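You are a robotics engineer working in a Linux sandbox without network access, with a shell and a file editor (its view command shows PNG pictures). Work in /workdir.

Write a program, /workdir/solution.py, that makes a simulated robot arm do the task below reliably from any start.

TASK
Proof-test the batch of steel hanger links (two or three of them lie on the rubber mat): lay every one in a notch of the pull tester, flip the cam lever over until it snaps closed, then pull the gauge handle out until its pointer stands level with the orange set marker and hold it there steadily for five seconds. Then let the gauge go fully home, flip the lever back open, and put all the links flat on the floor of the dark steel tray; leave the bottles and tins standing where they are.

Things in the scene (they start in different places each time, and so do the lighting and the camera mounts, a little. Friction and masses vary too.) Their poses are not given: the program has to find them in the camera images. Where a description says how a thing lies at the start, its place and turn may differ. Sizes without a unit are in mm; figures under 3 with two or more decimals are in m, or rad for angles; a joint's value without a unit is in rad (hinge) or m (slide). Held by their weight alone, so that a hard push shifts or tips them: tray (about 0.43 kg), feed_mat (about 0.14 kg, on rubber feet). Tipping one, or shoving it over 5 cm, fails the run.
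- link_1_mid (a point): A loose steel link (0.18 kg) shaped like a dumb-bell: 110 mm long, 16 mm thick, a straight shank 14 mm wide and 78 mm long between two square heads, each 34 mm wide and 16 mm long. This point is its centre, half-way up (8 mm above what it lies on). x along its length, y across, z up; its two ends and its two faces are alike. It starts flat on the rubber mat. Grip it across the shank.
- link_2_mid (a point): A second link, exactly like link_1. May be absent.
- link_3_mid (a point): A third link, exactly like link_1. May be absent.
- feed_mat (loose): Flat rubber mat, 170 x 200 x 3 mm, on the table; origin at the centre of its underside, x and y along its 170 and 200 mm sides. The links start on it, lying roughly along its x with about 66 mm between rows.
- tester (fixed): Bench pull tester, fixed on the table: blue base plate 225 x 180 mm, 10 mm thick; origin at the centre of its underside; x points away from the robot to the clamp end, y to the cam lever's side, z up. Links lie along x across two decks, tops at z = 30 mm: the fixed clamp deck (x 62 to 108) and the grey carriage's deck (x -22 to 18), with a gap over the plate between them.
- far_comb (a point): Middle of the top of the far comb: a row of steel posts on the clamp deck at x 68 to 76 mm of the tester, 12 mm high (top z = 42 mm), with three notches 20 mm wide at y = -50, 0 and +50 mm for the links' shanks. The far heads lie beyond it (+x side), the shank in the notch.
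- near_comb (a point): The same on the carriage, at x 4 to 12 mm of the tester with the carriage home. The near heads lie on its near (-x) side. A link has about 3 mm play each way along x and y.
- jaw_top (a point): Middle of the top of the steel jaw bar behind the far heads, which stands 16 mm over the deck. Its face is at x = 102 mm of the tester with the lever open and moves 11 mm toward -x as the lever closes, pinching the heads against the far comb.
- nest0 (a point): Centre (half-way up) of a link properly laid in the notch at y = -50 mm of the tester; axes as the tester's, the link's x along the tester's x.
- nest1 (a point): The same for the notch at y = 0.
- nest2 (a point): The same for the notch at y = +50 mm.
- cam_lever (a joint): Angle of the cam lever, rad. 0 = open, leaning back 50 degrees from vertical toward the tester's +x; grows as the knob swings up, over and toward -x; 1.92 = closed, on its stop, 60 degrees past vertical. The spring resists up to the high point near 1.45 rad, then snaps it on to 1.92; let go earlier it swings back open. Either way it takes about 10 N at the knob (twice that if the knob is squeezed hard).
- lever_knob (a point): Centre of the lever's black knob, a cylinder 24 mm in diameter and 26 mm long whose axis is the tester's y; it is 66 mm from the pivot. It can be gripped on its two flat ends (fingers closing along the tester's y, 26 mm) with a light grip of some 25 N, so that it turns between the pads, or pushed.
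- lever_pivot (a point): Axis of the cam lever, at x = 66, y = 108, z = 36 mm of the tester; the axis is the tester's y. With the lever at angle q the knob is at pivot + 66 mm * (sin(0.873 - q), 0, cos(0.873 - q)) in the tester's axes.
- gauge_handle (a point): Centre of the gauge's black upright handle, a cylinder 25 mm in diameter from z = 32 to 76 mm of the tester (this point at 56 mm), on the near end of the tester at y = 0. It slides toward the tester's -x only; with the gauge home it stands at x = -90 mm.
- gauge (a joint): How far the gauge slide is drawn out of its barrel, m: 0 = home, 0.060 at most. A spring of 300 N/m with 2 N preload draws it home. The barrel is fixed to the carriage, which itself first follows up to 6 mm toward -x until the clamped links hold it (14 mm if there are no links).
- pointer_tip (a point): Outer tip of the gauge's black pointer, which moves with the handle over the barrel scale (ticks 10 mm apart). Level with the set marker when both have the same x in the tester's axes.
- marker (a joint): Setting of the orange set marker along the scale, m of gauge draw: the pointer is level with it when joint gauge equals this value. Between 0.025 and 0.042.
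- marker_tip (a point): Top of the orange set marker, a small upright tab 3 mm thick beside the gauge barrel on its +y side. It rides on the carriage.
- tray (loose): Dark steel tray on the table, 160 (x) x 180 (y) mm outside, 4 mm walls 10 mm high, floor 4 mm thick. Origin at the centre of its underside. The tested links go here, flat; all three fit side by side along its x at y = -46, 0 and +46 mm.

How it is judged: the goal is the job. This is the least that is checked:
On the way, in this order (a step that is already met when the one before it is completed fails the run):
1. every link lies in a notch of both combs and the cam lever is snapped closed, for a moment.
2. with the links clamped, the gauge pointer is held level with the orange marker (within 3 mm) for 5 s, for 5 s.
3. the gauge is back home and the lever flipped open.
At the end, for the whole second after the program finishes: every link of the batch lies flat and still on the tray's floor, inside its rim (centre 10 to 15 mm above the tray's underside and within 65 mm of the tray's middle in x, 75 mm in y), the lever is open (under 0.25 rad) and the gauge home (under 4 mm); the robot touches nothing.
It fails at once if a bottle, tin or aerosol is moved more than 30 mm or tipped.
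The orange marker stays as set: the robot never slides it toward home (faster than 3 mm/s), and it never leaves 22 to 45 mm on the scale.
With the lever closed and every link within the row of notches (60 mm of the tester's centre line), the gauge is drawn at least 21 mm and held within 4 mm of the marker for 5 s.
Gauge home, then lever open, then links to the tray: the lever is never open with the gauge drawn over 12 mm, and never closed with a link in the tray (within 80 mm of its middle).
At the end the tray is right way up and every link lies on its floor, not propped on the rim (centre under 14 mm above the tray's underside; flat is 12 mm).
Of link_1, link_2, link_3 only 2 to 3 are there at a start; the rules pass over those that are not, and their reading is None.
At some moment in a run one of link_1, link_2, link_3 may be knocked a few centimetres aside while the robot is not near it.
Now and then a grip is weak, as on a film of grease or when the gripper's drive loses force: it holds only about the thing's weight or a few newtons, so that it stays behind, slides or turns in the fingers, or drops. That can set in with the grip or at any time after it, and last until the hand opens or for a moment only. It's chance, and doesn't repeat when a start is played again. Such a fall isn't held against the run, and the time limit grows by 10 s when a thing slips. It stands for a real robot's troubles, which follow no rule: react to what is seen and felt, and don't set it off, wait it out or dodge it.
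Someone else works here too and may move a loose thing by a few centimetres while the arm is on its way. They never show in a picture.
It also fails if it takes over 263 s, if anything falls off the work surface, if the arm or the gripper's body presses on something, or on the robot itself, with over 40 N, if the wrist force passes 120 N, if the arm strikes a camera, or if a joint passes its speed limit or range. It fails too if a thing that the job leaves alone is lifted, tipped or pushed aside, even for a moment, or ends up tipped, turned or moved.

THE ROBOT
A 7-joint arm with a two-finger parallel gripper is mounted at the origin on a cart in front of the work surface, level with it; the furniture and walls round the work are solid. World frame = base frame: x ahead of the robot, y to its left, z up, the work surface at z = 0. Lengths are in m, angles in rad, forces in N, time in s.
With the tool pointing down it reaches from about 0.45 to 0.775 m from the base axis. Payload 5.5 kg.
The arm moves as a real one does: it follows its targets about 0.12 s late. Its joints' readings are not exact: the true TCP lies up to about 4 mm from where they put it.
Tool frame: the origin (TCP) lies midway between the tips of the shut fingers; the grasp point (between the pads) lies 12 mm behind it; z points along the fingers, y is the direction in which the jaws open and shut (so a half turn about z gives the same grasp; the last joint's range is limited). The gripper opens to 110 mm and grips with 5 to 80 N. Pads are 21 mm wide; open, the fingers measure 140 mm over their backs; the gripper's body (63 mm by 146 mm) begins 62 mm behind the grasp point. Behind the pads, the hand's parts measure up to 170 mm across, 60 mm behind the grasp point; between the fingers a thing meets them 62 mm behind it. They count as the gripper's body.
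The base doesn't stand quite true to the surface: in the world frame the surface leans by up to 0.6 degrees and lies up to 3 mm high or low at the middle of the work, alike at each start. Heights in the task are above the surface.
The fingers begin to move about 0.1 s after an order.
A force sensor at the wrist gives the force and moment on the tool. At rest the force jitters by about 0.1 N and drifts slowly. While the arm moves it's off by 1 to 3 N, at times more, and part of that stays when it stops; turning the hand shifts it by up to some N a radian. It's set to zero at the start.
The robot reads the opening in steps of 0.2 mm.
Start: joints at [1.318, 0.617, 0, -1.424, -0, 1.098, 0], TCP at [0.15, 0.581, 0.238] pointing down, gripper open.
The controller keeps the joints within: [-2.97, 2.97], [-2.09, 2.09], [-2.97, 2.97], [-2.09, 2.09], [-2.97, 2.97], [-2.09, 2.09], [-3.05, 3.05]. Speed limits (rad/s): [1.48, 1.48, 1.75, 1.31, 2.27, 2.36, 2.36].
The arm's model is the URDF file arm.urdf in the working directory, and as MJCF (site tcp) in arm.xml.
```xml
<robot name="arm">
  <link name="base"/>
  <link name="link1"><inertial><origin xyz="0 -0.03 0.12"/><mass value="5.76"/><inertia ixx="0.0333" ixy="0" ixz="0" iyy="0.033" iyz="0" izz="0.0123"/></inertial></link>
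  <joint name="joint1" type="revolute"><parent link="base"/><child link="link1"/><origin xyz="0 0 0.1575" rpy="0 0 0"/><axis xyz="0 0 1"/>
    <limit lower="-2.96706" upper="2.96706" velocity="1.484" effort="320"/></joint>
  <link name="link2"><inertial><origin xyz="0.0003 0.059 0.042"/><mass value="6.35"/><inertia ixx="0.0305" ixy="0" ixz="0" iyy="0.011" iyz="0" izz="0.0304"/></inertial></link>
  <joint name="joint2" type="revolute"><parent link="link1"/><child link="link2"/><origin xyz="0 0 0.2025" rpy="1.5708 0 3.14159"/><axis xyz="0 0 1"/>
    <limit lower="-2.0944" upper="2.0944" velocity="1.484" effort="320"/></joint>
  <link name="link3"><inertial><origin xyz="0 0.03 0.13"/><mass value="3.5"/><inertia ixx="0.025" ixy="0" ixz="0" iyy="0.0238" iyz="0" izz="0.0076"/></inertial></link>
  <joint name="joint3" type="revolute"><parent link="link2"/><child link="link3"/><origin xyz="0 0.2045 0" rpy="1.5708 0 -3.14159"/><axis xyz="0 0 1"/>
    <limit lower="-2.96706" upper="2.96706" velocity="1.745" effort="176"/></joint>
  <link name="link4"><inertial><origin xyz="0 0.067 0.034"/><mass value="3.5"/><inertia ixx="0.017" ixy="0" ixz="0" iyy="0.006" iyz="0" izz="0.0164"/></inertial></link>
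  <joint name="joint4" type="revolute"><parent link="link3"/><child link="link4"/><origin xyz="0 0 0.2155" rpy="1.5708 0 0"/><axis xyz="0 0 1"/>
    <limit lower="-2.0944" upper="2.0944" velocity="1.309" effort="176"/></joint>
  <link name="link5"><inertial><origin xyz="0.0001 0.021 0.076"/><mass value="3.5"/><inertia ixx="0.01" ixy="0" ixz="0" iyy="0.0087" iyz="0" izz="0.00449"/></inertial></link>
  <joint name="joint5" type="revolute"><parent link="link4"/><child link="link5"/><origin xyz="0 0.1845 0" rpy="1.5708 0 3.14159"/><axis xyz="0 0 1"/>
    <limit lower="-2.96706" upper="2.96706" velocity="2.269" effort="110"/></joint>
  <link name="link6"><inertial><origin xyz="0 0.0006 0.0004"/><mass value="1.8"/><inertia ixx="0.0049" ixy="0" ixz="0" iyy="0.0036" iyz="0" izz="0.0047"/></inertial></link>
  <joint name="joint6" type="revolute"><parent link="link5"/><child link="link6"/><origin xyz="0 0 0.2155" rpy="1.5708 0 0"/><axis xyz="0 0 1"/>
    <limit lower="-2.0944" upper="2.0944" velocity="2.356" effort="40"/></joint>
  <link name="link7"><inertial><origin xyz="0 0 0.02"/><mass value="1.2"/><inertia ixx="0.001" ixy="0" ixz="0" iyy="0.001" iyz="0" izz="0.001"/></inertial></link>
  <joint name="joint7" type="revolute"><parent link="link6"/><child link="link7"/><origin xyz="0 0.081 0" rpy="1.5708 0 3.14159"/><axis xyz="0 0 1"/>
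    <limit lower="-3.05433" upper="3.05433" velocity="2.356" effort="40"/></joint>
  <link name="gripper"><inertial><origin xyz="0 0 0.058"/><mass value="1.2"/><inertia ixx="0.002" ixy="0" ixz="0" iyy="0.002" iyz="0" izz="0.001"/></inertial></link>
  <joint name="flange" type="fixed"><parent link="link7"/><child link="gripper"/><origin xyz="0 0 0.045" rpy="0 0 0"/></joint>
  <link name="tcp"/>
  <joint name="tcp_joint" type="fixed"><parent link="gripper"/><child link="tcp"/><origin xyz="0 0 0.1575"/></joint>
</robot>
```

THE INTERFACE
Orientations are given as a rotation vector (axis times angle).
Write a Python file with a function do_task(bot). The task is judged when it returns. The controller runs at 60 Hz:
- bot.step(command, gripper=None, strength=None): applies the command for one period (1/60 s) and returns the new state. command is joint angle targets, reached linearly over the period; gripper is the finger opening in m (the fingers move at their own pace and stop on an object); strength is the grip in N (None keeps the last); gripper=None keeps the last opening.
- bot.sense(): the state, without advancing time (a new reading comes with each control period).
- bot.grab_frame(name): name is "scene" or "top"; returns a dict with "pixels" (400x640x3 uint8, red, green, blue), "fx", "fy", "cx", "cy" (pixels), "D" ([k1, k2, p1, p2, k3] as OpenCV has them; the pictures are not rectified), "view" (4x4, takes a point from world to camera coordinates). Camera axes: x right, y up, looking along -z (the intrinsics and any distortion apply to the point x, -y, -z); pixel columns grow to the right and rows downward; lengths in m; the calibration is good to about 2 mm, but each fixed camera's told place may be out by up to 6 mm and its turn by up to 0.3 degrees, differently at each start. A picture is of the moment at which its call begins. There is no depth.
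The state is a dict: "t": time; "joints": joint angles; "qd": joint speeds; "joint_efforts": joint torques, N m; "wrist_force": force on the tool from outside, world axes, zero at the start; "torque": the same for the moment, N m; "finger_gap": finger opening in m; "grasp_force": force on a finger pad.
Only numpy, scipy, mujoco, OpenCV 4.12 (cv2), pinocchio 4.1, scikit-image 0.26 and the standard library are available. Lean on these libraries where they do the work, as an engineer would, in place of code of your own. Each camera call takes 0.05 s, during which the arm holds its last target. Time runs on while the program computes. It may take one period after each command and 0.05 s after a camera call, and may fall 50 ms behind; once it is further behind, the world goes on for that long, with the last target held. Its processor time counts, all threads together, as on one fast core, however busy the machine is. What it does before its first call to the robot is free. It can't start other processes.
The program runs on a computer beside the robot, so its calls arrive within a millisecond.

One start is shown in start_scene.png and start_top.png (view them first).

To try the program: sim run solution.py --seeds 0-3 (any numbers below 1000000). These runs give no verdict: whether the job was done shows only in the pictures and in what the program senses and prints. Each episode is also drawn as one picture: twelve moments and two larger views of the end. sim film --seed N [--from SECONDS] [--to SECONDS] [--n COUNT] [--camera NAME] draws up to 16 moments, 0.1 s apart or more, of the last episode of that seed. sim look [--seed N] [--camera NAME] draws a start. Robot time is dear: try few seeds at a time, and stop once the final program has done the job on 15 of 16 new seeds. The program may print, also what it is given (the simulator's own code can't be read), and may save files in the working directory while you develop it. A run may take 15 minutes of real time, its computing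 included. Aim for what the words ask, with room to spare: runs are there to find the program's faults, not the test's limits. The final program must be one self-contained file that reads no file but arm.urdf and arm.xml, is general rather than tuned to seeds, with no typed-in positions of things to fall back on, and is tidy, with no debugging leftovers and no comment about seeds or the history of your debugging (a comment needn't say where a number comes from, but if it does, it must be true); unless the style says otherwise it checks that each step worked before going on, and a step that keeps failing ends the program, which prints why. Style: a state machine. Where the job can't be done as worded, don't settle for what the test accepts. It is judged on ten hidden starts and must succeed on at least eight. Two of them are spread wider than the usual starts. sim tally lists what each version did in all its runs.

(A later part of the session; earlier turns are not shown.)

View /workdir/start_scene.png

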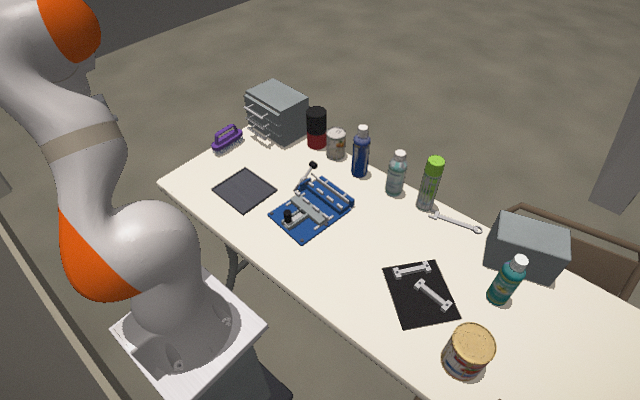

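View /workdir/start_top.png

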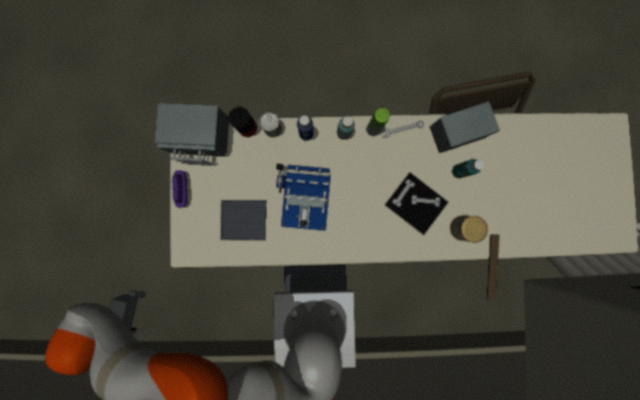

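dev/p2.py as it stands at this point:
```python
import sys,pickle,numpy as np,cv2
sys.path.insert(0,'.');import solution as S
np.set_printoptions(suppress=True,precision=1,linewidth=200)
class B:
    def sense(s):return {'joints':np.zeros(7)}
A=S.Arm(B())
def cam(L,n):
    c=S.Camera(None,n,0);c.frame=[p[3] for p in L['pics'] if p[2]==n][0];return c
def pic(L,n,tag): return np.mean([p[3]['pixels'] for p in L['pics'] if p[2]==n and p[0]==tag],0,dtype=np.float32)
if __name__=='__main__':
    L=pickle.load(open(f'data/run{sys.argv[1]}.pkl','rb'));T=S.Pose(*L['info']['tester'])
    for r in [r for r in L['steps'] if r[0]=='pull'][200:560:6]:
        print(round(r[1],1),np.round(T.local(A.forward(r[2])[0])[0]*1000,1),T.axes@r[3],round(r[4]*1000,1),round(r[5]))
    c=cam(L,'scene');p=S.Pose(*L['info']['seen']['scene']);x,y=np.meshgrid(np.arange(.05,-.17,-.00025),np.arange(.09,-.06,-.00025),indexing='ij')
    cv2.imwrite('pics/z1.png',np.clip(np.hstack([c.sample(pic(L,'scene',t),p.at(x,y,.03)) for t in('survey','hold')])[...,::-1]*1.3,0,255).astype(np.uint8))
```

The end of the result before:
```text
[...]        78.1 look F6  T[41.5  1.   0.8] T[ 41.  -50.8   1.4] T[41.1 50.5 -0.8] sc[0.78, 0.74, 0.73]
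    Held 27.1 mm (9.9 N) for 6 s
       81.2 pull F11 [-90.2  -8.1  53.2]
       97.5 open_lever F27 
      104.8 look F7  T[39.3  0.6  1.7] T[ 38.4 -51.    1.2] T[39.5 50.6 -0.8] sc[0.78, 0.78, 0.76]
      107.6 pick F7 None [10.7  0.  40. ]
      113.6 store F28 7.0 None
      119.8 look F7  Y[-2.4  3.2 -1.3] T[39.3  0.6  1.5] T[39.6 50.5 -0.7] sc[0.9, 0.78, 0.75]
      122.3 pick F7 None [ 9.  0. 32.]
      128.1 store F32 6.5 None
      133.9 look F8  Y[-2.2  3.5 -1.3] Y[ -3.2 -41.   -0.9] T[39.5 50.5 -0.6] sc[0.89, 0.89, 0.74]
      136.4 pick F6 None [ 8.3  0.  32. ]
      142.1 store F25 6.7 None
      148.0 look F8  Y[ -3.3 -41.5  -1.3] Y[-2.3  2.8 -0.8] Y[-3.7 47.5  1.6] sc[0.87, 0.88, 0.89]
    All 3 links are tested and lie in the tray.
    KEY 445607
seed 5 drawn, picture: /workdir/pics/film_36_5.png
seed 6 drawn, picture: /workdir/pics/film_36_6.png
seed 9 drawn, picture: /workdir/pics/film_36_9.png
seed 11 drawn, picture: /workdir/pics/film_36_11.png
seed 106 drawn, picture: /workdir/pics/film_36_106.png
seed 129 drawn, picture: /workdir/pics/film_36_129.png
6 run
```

```bash
cd /workdir; sim film --seed 11 --from 19 --to 30 --n 9; cat > dev/p3.py <<'E'
import sys;sys.path.insert(0,'dev')
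from p2 import *
L=pickle.load(open('data/run11.pkl','rb'))
ims=[]
for n,box in(('top',(110,250,150,330)),('scene',(60,220,170,370))):
    ps=[p for p in L['pics'] if p[2]==n];a=ps[-1][3]['pixels'];y0,y1,x0,x1=box
    ims.append(cv2.resize(a[y0:y1,x0:x1,::-1],(900,720),interpolation=cv2.INTER_CUBIC))
cv2.imwrite('pics/z1.png',np.hstack(ims))
print(np.round(L['looks'][-1][3],3).tolist(),L['looks'][-1][1])
for r in L['steps'][-12:]: print(r[1],A.forward(r[2])[0]*1000,r[3])
E
python dev/p3.py
```

View /workdir/pics/z1.png

View /workdir/pics/film_36_11.png

```text
picture: /workdir/pics/part_0_11.png
[[0.547, -0.164, -0.151], [0.554, -0.115, -0.15], [0.657, 0.304, -0.994]] (np.float64(0.525116490663372), np.float64(0.22200589569853404), np.float64(-0.7186434731172626))
81.8167 [655.9 305.3 106. ] [ 0.1  0.4 -0.1]
81.8333 [656.1 305.  105.8] [-0.5  0.9  0.6]
81.85 [656.2 304.8 105.5] [-0.3  1.8  1.5]
81.8667 [656.3 304.6 105.2] [-0.3  2.1  1.3]
81.8833 [656.4 304.5 104.7] [-0.5  2.   2.2]
81.9 [656.5 304.5 104.2] [-0.7  1.9  2.4]
81.9167 [656.6 304.5 103.4] [-0.9  2.1  2.4]
81.9333 [656.7 304.4 102.4] [-0.3  2.6  2.3]
81.95 [656.7 304.4 101.1] [-0.7  2.3  2.5]
81.9667 [656.8 304.4  99.6] [-1.   1.6  2.2]
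81.9833 [656.8 304.4  97.7] [-0.7  1.7  2.2]
82.0 [657.2 304.6  96.3] [-34.9 -18.  123.6]
```

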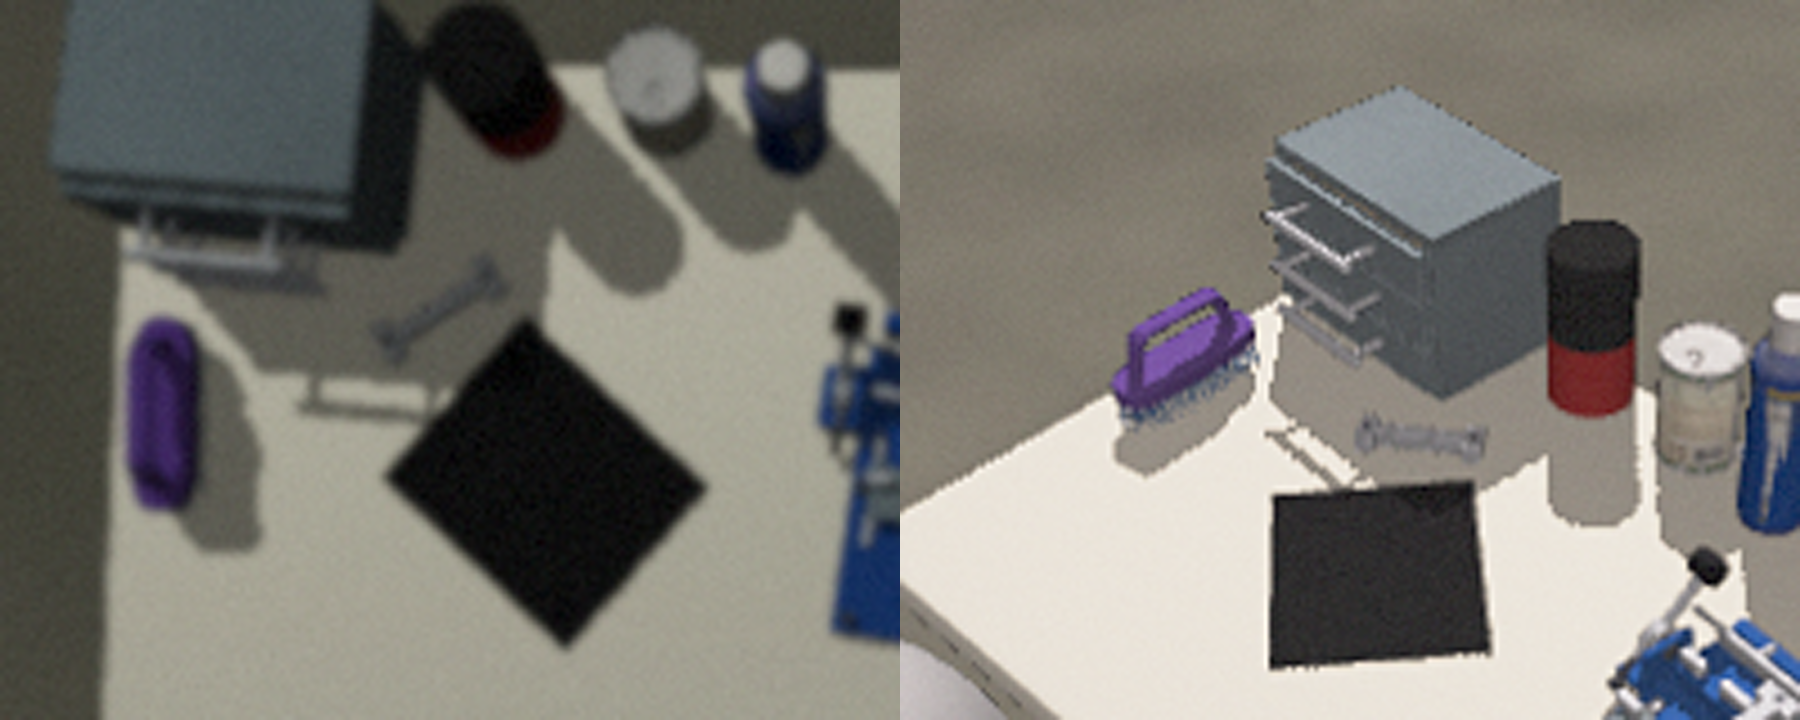

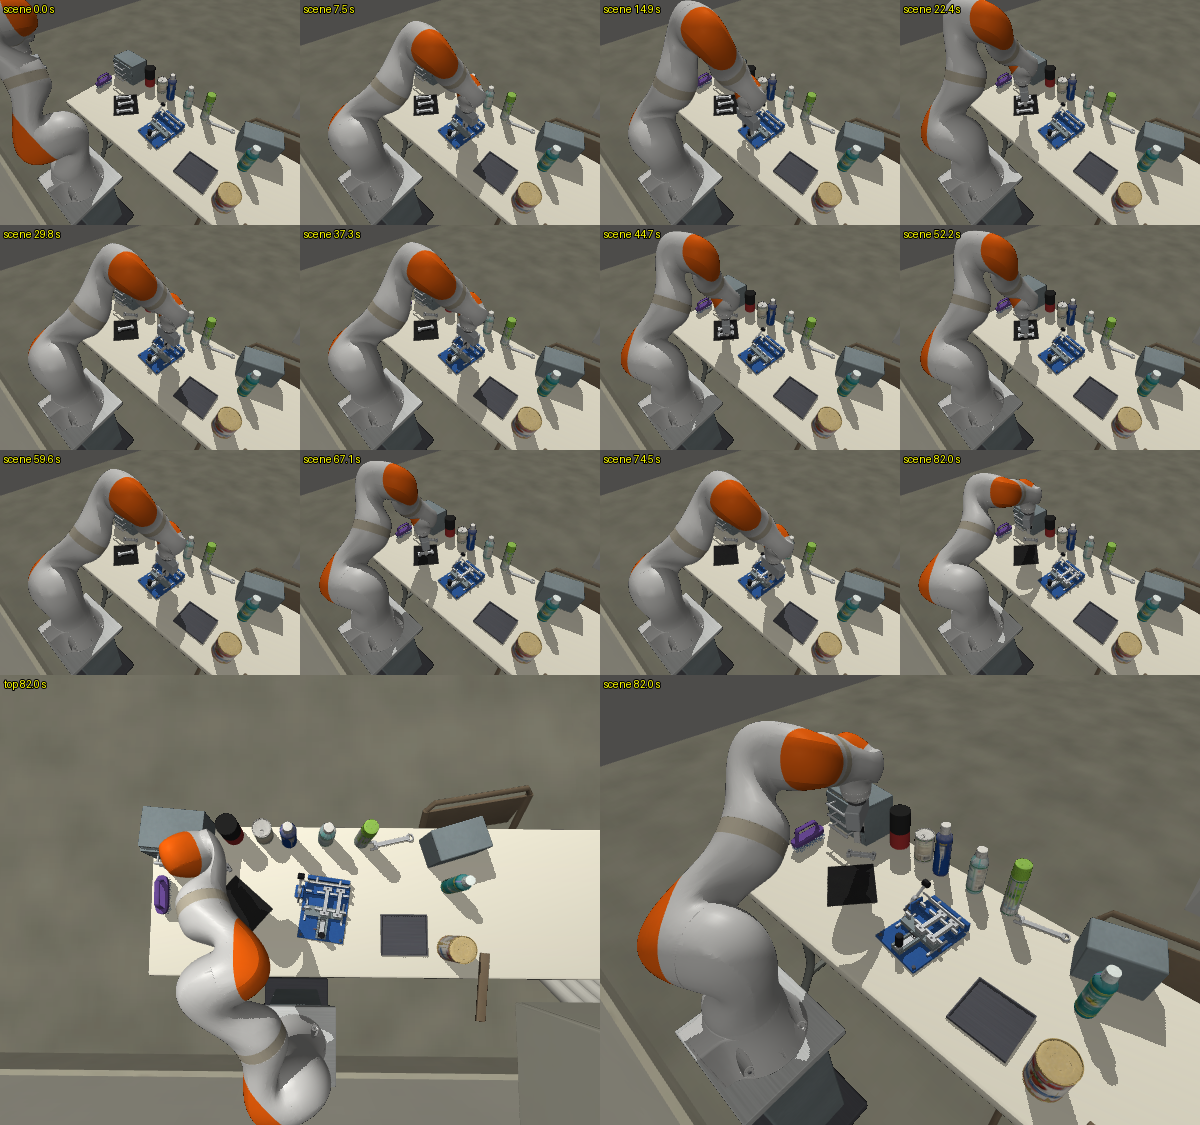

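View /workdir/pics/part_0_11.png

```bash
cd /workdir; cat > dev/p3.py <<'E'
import sys;sys.path.insert(0,'dev')
from p2 import *
L=pickle.load(open('data/run11.pkl','rb'))
for r in [r for r in L['steps'] if 22<r[1]<32][::6]: print(r[0],round(r[1],2),A.forward(r[2])[0]*1000,r[3],round(r[4]*1000,1),round(r[5]))
L=pickle.load(open('data/run9.pkl','rb'))
for r in [r for r in L['steps'] if 50<r[1]<58][::9]: print(r[0],round(r[1],2),A.forward(r[2])[0]*1000,r[3],round(r[4]*1000,1),round(r[5]))
ims=[]
for s in (0,5,6,9,106,129):
    L=pickle.load(open(f'data/run{s}.pkl','rb'))
    c=cam(L,'scene');p=S.Pose(*L['info']['seen']['scene']);m=L['info']['marker'];x,y=np.meshgrid(-.038-m+np.arange(.03,-.03,-.0001),np.arange(.045,-.015,-.0001),indexing='ij')
    im=np.clip(c.sample(pic(L,'scene','hold'),p.at(x,y,.03))[...,::-1]*1.4,0,255).astype(np.uint8);im[300,::6]=(0,255,0);im[::6,180]=(0,255,0);ims.append(im)
cv2.imwrite('pics/z1.png',np.vstack([np.hstack(ims[:3]),np.hstack(ims[3:])]))
E
python dev/p3.py
```

View /workdir/pics/z1.png

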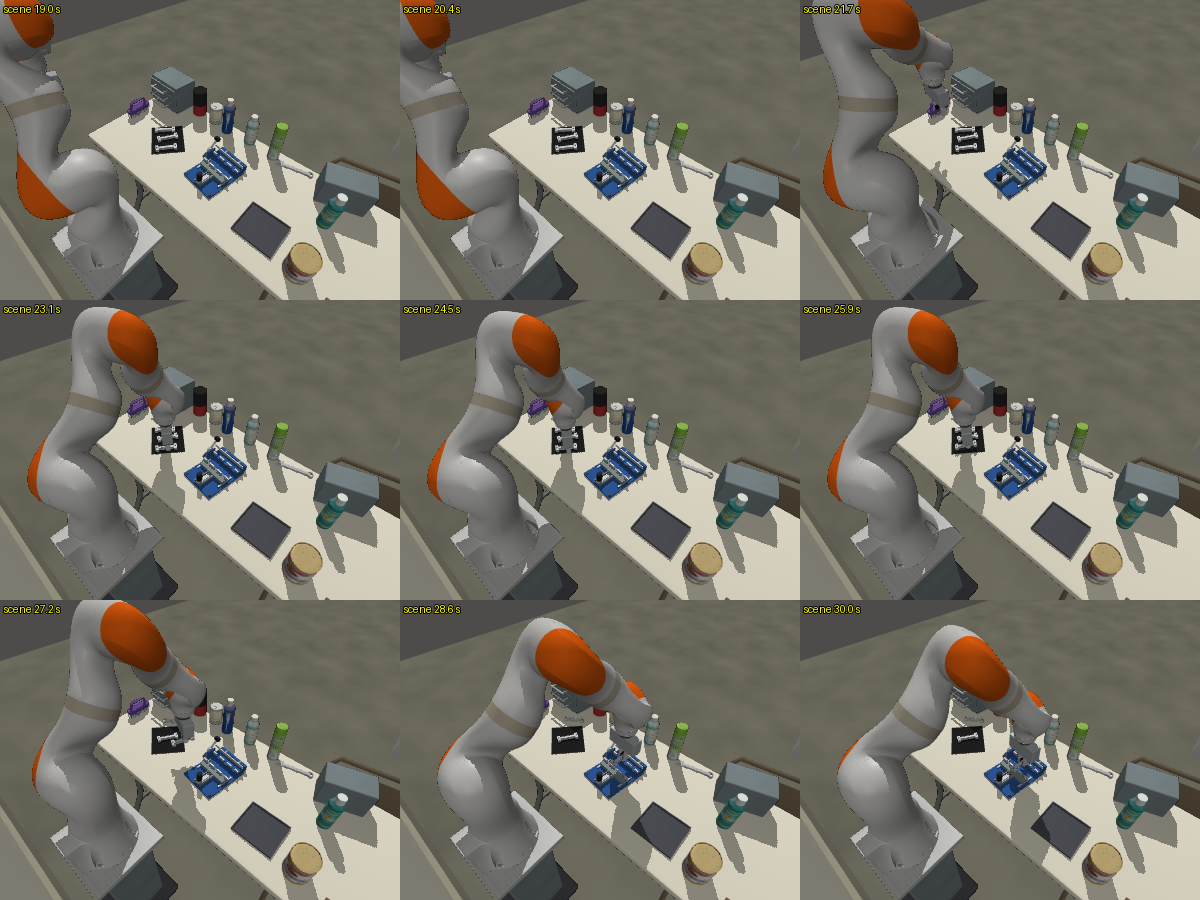

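```text
pick 22.01 [479.  182.2 117. ] [-2.1 -1.2 -2.2] 50.0 0
pick 22.11 [481.2 171.3 107.9] [-2.  -0.6 -1.2] 50.0 0
pick 22.21 [481.8 168.8 105.4] [-0.8  1.3  1.2] 50.0 0
pick 22.31 [482.1 168.5 101. ] [-0.8  2.1  2.2] 50.0 0
pick 22.41 [482.2 168.5  88.1] [-0.   1.8  0.1] 50.0 0
pick 22.51 [482.1 168.5  71.1] [0.1 1.6 0.4] 50.0 0
pick 22.61 [482.  168.5  53.2] [-1.3  1.3  0.1] 50.0 0
pick 22.71 [481.9 168.4  37.2] [-1.4  0.5 -2.8] 50.0 0
pick 22.81 [481.7 168.4  29.3] [-0.6  1.8 -0.6] 50.0 0
pick 22.91 [481.8 168.4  27.5] [-0.9  1.7  0.3] 50.0 0
pick 23.01 [481.9 168.4  27.2] [-0.9  1.6  0.5] 50.0 0
pick 23.11 [481.9 168.4  26.6] [-0.6  1.9 -0. ] 50.0 0
pick 23.21 [481.9 168.4  25.2] [-1.1  1.7  0.2] 50.0 0
pick 23.31 [481.9 168.4  23.7] [-0.8  2.   0.4] 50.0 0
pick 23.41 [481.9 168.4  22.1] [-1.1  2.  -0.2] 50.0 0
pick 23.51 [481.9 168.4  20.5] [-1.2  2.4 -0.3] 50.0 0
pick 23.61 [481.9 168.4  18.9] [-1.   2.3  0.2] 50.0 0
pick 23.71 [481.9 168.4  17.3] [-1.1  2.2  0.3] 50.0 0
pick 23.81 [481.9 168.4  15.7] [-1.   2.3  0.1] 50.0 0
pick 23.91 [481.9 168.4  14.1] [-1.   2.   0.5] 50.0 0
pick 24.01 [481.9 168.4  12.5] [-0.8  2.1 -0.1] 50.0 0
pick 24.11 [481.9 168.4  11. ] [-1.   2.1  0.4] 50.0 0
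pick 24.21 [481.9 168.4   9.4] [-0.7  2.  -0.2] 50.0 0
pick 24.31 [481.9 168.4   7.8] [-0.9  1.9  0.2] 50.0 0
pick 24.41 [481.9 168.4   6.2] [-1.   2.1 -0.3] 50.0 0
pick 24.51 [481.9 168.4   4.8] [-10.9  -2.2  42.5] 50.0 21
pick 24.61 [481.9 168.4   5.9] [-0.9  1.7  0.6] 50.0 0
pick 24.71 [481.9 168.4   6.5] [-1.3  1.5  0.1] 50.0 0
pick 24.81 [481.9 168.4   6.6] [-1.   1.9 -0. ] 35.9 0
pick 24.91 [481.9 168.4   6.6] [-1.1  1.4 -0.4] 13.6 70
pick 25.01 [481.9 168.4   6.6] [-0.9  1.6 -0.6] 13.6 70
pick 25.11 [481.9 168.4   6.6] [-1.   1.4 -0.4] 13.8 30
pick 25.21 [481.9 168.4   6.6] [-1.   1.8 -1.2] 13.8 27
pick 25.31 [481.8 168.4   7.4] [-1.4  1.1 -2.4] 13.8 27
pick 25.41 [481.8 168.4  10.3] [-1.1  1.6 -2.5] 13.8 27
pick 25.51 [481.8 168.4  14.2] [-1.9  1.  -1.9] 13.8 27
pick 25.61 [481.8 168.4  18.2] [-1.2  1.9 -2.1] 13.6 70
pick 25.71 [481.9 168.4  21.3] [-0.7  2.5 -1.4] 13.6 70
pick 25.81 [481.9 168.4  22.4] [-0.6  2.  -2.3] 13.6 70
pick 25.91 [481.7 168.3  25.4] [-1.   1.6 -4.8] 13.6 70
pick 26.01 [481.6 168.3  36.4] [-1.5  1.3 -5. ] 13.6 70
pick 26.11 [481.8 168.4  53. ] [-0.5  2.6 -2.6] 13.6 70
pick 26.21 [481.9 168.4  71. ] [ 0.3  1.5 -2.3] 13.6 70
pick 26.31 [482.  168.4  88.5] [-1.3  1.3 -0. ] 13.6 70
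pick 26.41 [482.1 168.5 100.6] [-1.   1.   0.3] 13.6 70
insert 26.51 [482.  168.4 104.4] [-0.7  1.8 -1. ] 13.6 70
insert 26.61 [482.1 167.8 105. ] [-1.   2.5 -1.8] 13.6 70
insert 26.71 [483.  164.3 105.1] [-1.3  3.1 -2.1] 13.6 70
insert 26.81 [485.5 155.8 105.1] [-0.6  3.6 -1.9] 13.6 70
insert 26.91 [489.8 141.1 105.1] [-2.2  4.2 -1.8] 13.6 70
insert 27.01 [495.7 121.  105.1] [-0.3  3.5 -1.6] 13.6 70
insert 27.11 [502.5  97.6 105.2] [-0.4  1.5 -1.5] 13.6 70
insert 27.21 [509.5  73.4 105.1] [-0.7  0.9 -2.2] 13.6 70
insert 27.31 [516.6  48.9 105.1] [-1.2 -0.6 -1.8] 13.6 70
insert 27.41 [523.7  24.5 105.1] [-1.7  1.6 -2.8] 13.6 70
insert 27.51 [530.7   0.1 105.1] [-2.4  0.8 -2.1] 13.6 70
insert 27.61 [537.8 -24.4 105.1] [-1.3 -0.9 -2. ] 13.6 70
insert 27.71 [544.8 -48.8 105.1] [-1.7  1.1 -1.1] 13.6 70
insert 27.81 [551.5 -72.  105.1] [-2.2  0.2 -1.7] 13.6 70
insert 27.91 [557.1 -91.6 105.1] [ 0.  -0.5 -1.1] 13.6 70
insert 28.01 [ 561.  -105.5  105.1] [-0.6  1.1 -2.2] 13.6 70
insert 28.11 [ 563.2 -113.3  105.1] [-1.   0.2 -1.6] 13.6 70
insert 28.21 [ 564.  -116.2  105.1] [-1.3  0.8 -1.9] 13.6 70
insert 28.31 [ 564.2 -116.8  104.9] [-1.3  1.3 -0.9] 13.6 70
insert 28.41 [ 564.4 -116.9  102. ] [-1.6  1.  -0.6] 13.6 70
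insert 28.51 [ 564.4 -117.    93.7] [-1.4  2.5 -1.2] 13.6 70
insert 28.61 [ 564.3 -116.9   82.9] [-2.1  1.7 -1.9] 13.6 70
insert 28.71 [ 564.3 -116.9   71.5] [-0.3  1.  -2.2] 13.6 70
insert 28.81 [ 564.3 -116.9   60.7] [-0.8  0.7 -3.2] 13.6 70
insert 28.91 [ 564.1 -116.9   53.3] [-0.   0.8 -3.2] 13.6 70
insert 29.01 [ 564.1 -116.9   51. ] [-1.4  1.5 -2.3] 13.6 70
insert 29.11 [ 564.2 -116.9   50.7] [-1.   1.2 -2.1] 13.6 70
insert 29.21 [ 564.2 -116.9   50.6] [-1.2  1.2 -1.5] 13.6 70
insert 29.31 [ 564.2 -116.9   50.6] [-1.2  1.  -1.9] 13.6 70
insert 29.41 [ 564.2 -116.9   50.6] [-1.3  1.1 -1.8] 13.6 70
insert 29.51 [ 564.3 -116.9   50.4] [-1.1  1.2 -1.2] 13.6 70
insert 29.61 [ 564.3 -116.9   49.2] [-1.   0.9 -2. ] 13.6 70
insert 29.71 [ 564.2 -116.9   47.6] [-1.1  1.2 -1.8] 13.6 70
insert 29.81 [ 564.2 -116.9   46. ] [-0.7  1.7 -1.5] 13.6 70
insert 29.91 [ 564.2 -116.9   44.4] [-0.8  1.5 -1.8] 13.6 70
insert 30.01 [ 564.2 -116.9   42.9] [-1.1  1.4 -1.6] 13.6 70
insert 30.11 [ 564.2 -116.9   41.3] [-1.3  1.5 -1.7] 13.6 70
insert 30.21 [ 564.3 -116.9   39.7] [-1.1  1.2  4.1] 13.6 70
insert 30.31 [ 564.2 -116.9   40. ] [-1.1  1.5  2.4] 13.6 70
insert 30.41 [ 564.3 -116.9   41. ] [-1.1  1.5 -1.7] 13.6 70
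insert 30.51 [ 564.2 -116.9   41.5] [-1.4  1.5 -3.2] 13.6 70
insert 30.61 [ 564.1 -116.9   44.2] [-1.3  1.8 -3. ] 13.6 70
insert 30.71 [ 564.2 -116.9   48.2] [-0.7  1.  -1.3] 13.6 70
insert 30.81 [ 564.3 -116.9   50.2] [-1.7  1.3 -1.7] 13.6 70
insert 30.91 [ 565.  -117.    50.5] [-3.5  1.4 -2.5] 13.6 70
insert 31.01 [ 566.5 -117.2   50.6] [-1.9  0.8  2. ] 13.6 70
insert 31.11 [ 567.5 -117.4   50.7] [-2.3  1.7  1.9] 13.6 70
insert 31.21 [ 567.6 -117.4   50.7] [-2.4  1.3  1.7] 13.6 70
insert 31.31 [ 567.7 -117.4   50.6] [-2.3  1.1  3.3] 13.6 70
insert 31.41 [ 567.8 -117.4   49.8] [-1.6  1.3  8.7] 13.6 70
insert 31.51 [ 567.7 -117.4   51.1] [-1.3  1.7 -1.3] 13.6 70
insert 31.61 [ 567.7 -117.4   51.5] [-0.8  0.9 -1.6] 13.6 70
insert 31.71 [ 566.5 -117.3   51.4] [-0.5  1.3 -1.9] 13.6 70
insert 31.81 [ 563.6 -116.8   51. ] [-0.8  1.3 -1.9] 13.6 70
insert 31.91 [ 561.5 -116.5   50.7] [-1.3  1.  -2.2] 13.6 70
pick 50.01 [592.7 259.9  27.1] [-2.  -1.5  0. ] 50.0 0
pick 50.16 [592.7 259.9  24.9] [-1.2 -1.1  0.5] 50.0 0
pick 50.31 [592.7 259.9  22.5] [-1.8 -1.6 -0.1] 50.0 0
pick 50.46 [592.7 259.9  20.2] [-1.6 -1.3  0.1] 50.0 0
pick 50.61 [592.7 259.9  17.8] [-1.3 -1.2 -0.1] 50.0 0
pick 50.76 [592.7 259.9  15.4] [-1.7 -1.6 -0.3] 50.0 0
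pick 50.91 [592.7 259.9  13. ] [-2.1 -1.2 -0.1] 50.0 0
pick 51.06 [592.7 259.9  10.6] [-1.3 -1.6 -0.1] 50.0 0
pick 51.21 [592.7 259.9   8.2] [-1.5 -1.7 -0.1] 50.0 0
pick 51.36 [592.7 259.9   5.9] [-1.4 -1.4  0.4] 50.0 0
pick 51.51 [592.7 259.9   5.6] [-1.7 -1.5 -0.7] 50.0 0
pick 51.66 [592.7 259.9   6.5] [-1.6 -1.6 -0. ] 50.0 0
pick 51.81 [592.7 259.9   6.6] [-1.5  2.8 -0.3] 13.6 70
pick 51.96 [592.7 259.9   6.6] [-1.8 -1.5 -0.3] 13.6 70
pick 52.11 [592.7 259.9   6.6] [-1.7 -1.4 -0.2] 13.6 70
pick 52.26 [592.6 259.8   7.7] [-2.  -1.3 -2.5] 13.6 70
pick 52.41 [592.6 259.9  12.8] [-1.4 -1.6 -2. ] 13.6 70
pick 52.56 [592.6 259.9  18.8] [-1.8 -1.3 -2.2] 13.6 70
pick 52.71 [592.7 259.9  22.2] [-1.7 -1.9 -1.7] 13.6 70
pick 52.86 [592.4 259.8  26.5] [-2.  -0.2 -4.3] 13.6 70
pick 53.01 [592.5 259.8  47.3] [-1.2 -1.8 -4.2] 13.6 70
pick 53.16 [592.7 259.9  74.2] [-1.  -0.7 -1. ] 13.8 30
pick 53.31 [592.9 260.   98. ] [-1.6 -1.3 -0.3] 13.6 70
insert 53.46 [592.8 259.9 105.1] [-2.  -1.3 -1.7] 13.6 70
insert 53.61 [593.4 256.  105.5] [-2.2  0.6 -3.1] 13.6 70
insert 53.76 [596.8 238.  105.6] [-1.8  1.  -3. ] 13.6 70
insert 53.91 [602.8 206.5 105.6] [-2.1 -0.7 -0.4] 13.6 70
insert 54.06 [609.3 171.7 105.6] [-1.5 -3.  -1.9] 13.6 70
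insert 54.21 [615.9 136.7 105.6] [-2.5  0.3 -3.1] 13.6 70
insert 54.36 [622.3 101.9 105.6] [-2.1 -1.  -1.8] 13.6 70
insert 54.51 [627.8  72.2 105.6] [-1.3 -3.4 -2.1] 13.6 70
insert 54.66 [630.4  57.7 105.6] [-0.9 -2.5 -2.4] 13.6 70
insert 54.81 [631.   55.2 105.4] [-1.8 -1.3 -1.3] 13.6 70
insert 54.96 [631.1  55.1  98.9] [-1.1 -2.2 -1.3] 13.6 70
insert 55.11 [631.   55.   83.3] [-2.4 -2.2 -1.2] 13.6 70
insert 55.26 [631.   55.   66.3] [-1.1 -0.6 -2.5] 13.6 70
insert 55.41 [630.8  55.   53.7] [-1.4 -1.2 -3.8] 13.6 70
insert 55.56 [630.9  55.   51.2] [-1.7 -1.5 -1.9] 13.6 70
insert 55.71 [630.9  55.   51.1] [-1.8 -1.3 -1.6] 13.6 70
insert 55.86 [630.9  55.   51.1] [-2.1 -1.5 -1.6] 13.6 70
insert 56.01 [631.   55.   50.8] [-1.3 -1.7 -1.2] 13.6 70
insert 56.16 [630.9  55.   48.9] [-1.5 -0.8 -1.8] 13.6 70
insert 56.31 [630.9  55.   46.5] [-2.  -1.7 -1.5] 13.6 70
insert 56.46 [630.9  55.   44.1] [-1.6 -1.4 -2.3] 13.6 70
insert 56.61 [630.9  55.   41.7] [-1.6 -1.6 -2.1] 13.6 70
insert 56.76 [630.9  55.   39.3] [-1.6 -1.4 -1.8] 13.6 70
insert 56.91 [630.9  55.   36.9] [-1.7 -1.  -2. ] 13.6 70
insert 57.06 [630.9  55.   34.7] [-7.8 -2.2 23.5] 13.6 70
insert 57.21 [630.9  55.   35.9] [-1.6 -1.2 -1.3] 13.6 70
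insert 57.36 [630.9  55.   36.1] [-1.7 -1.8 -1.3] 13.6 70
insert 57.51 [630.9  55.   35.4] [-1.8 -1.1 -1.5] 13.6 70
insert 57.66 [630.9  55.   35.1] [-1.8 -1.5 -0.2] 24.2 0
insert 57.81 [630.9  55.   35.1] [-1.7 -1.5 -0.1] 29.7 0
insert 57.96 [630.9  55.   35.5] [-2.2 -1.1 -0.8] 29.9 0
```

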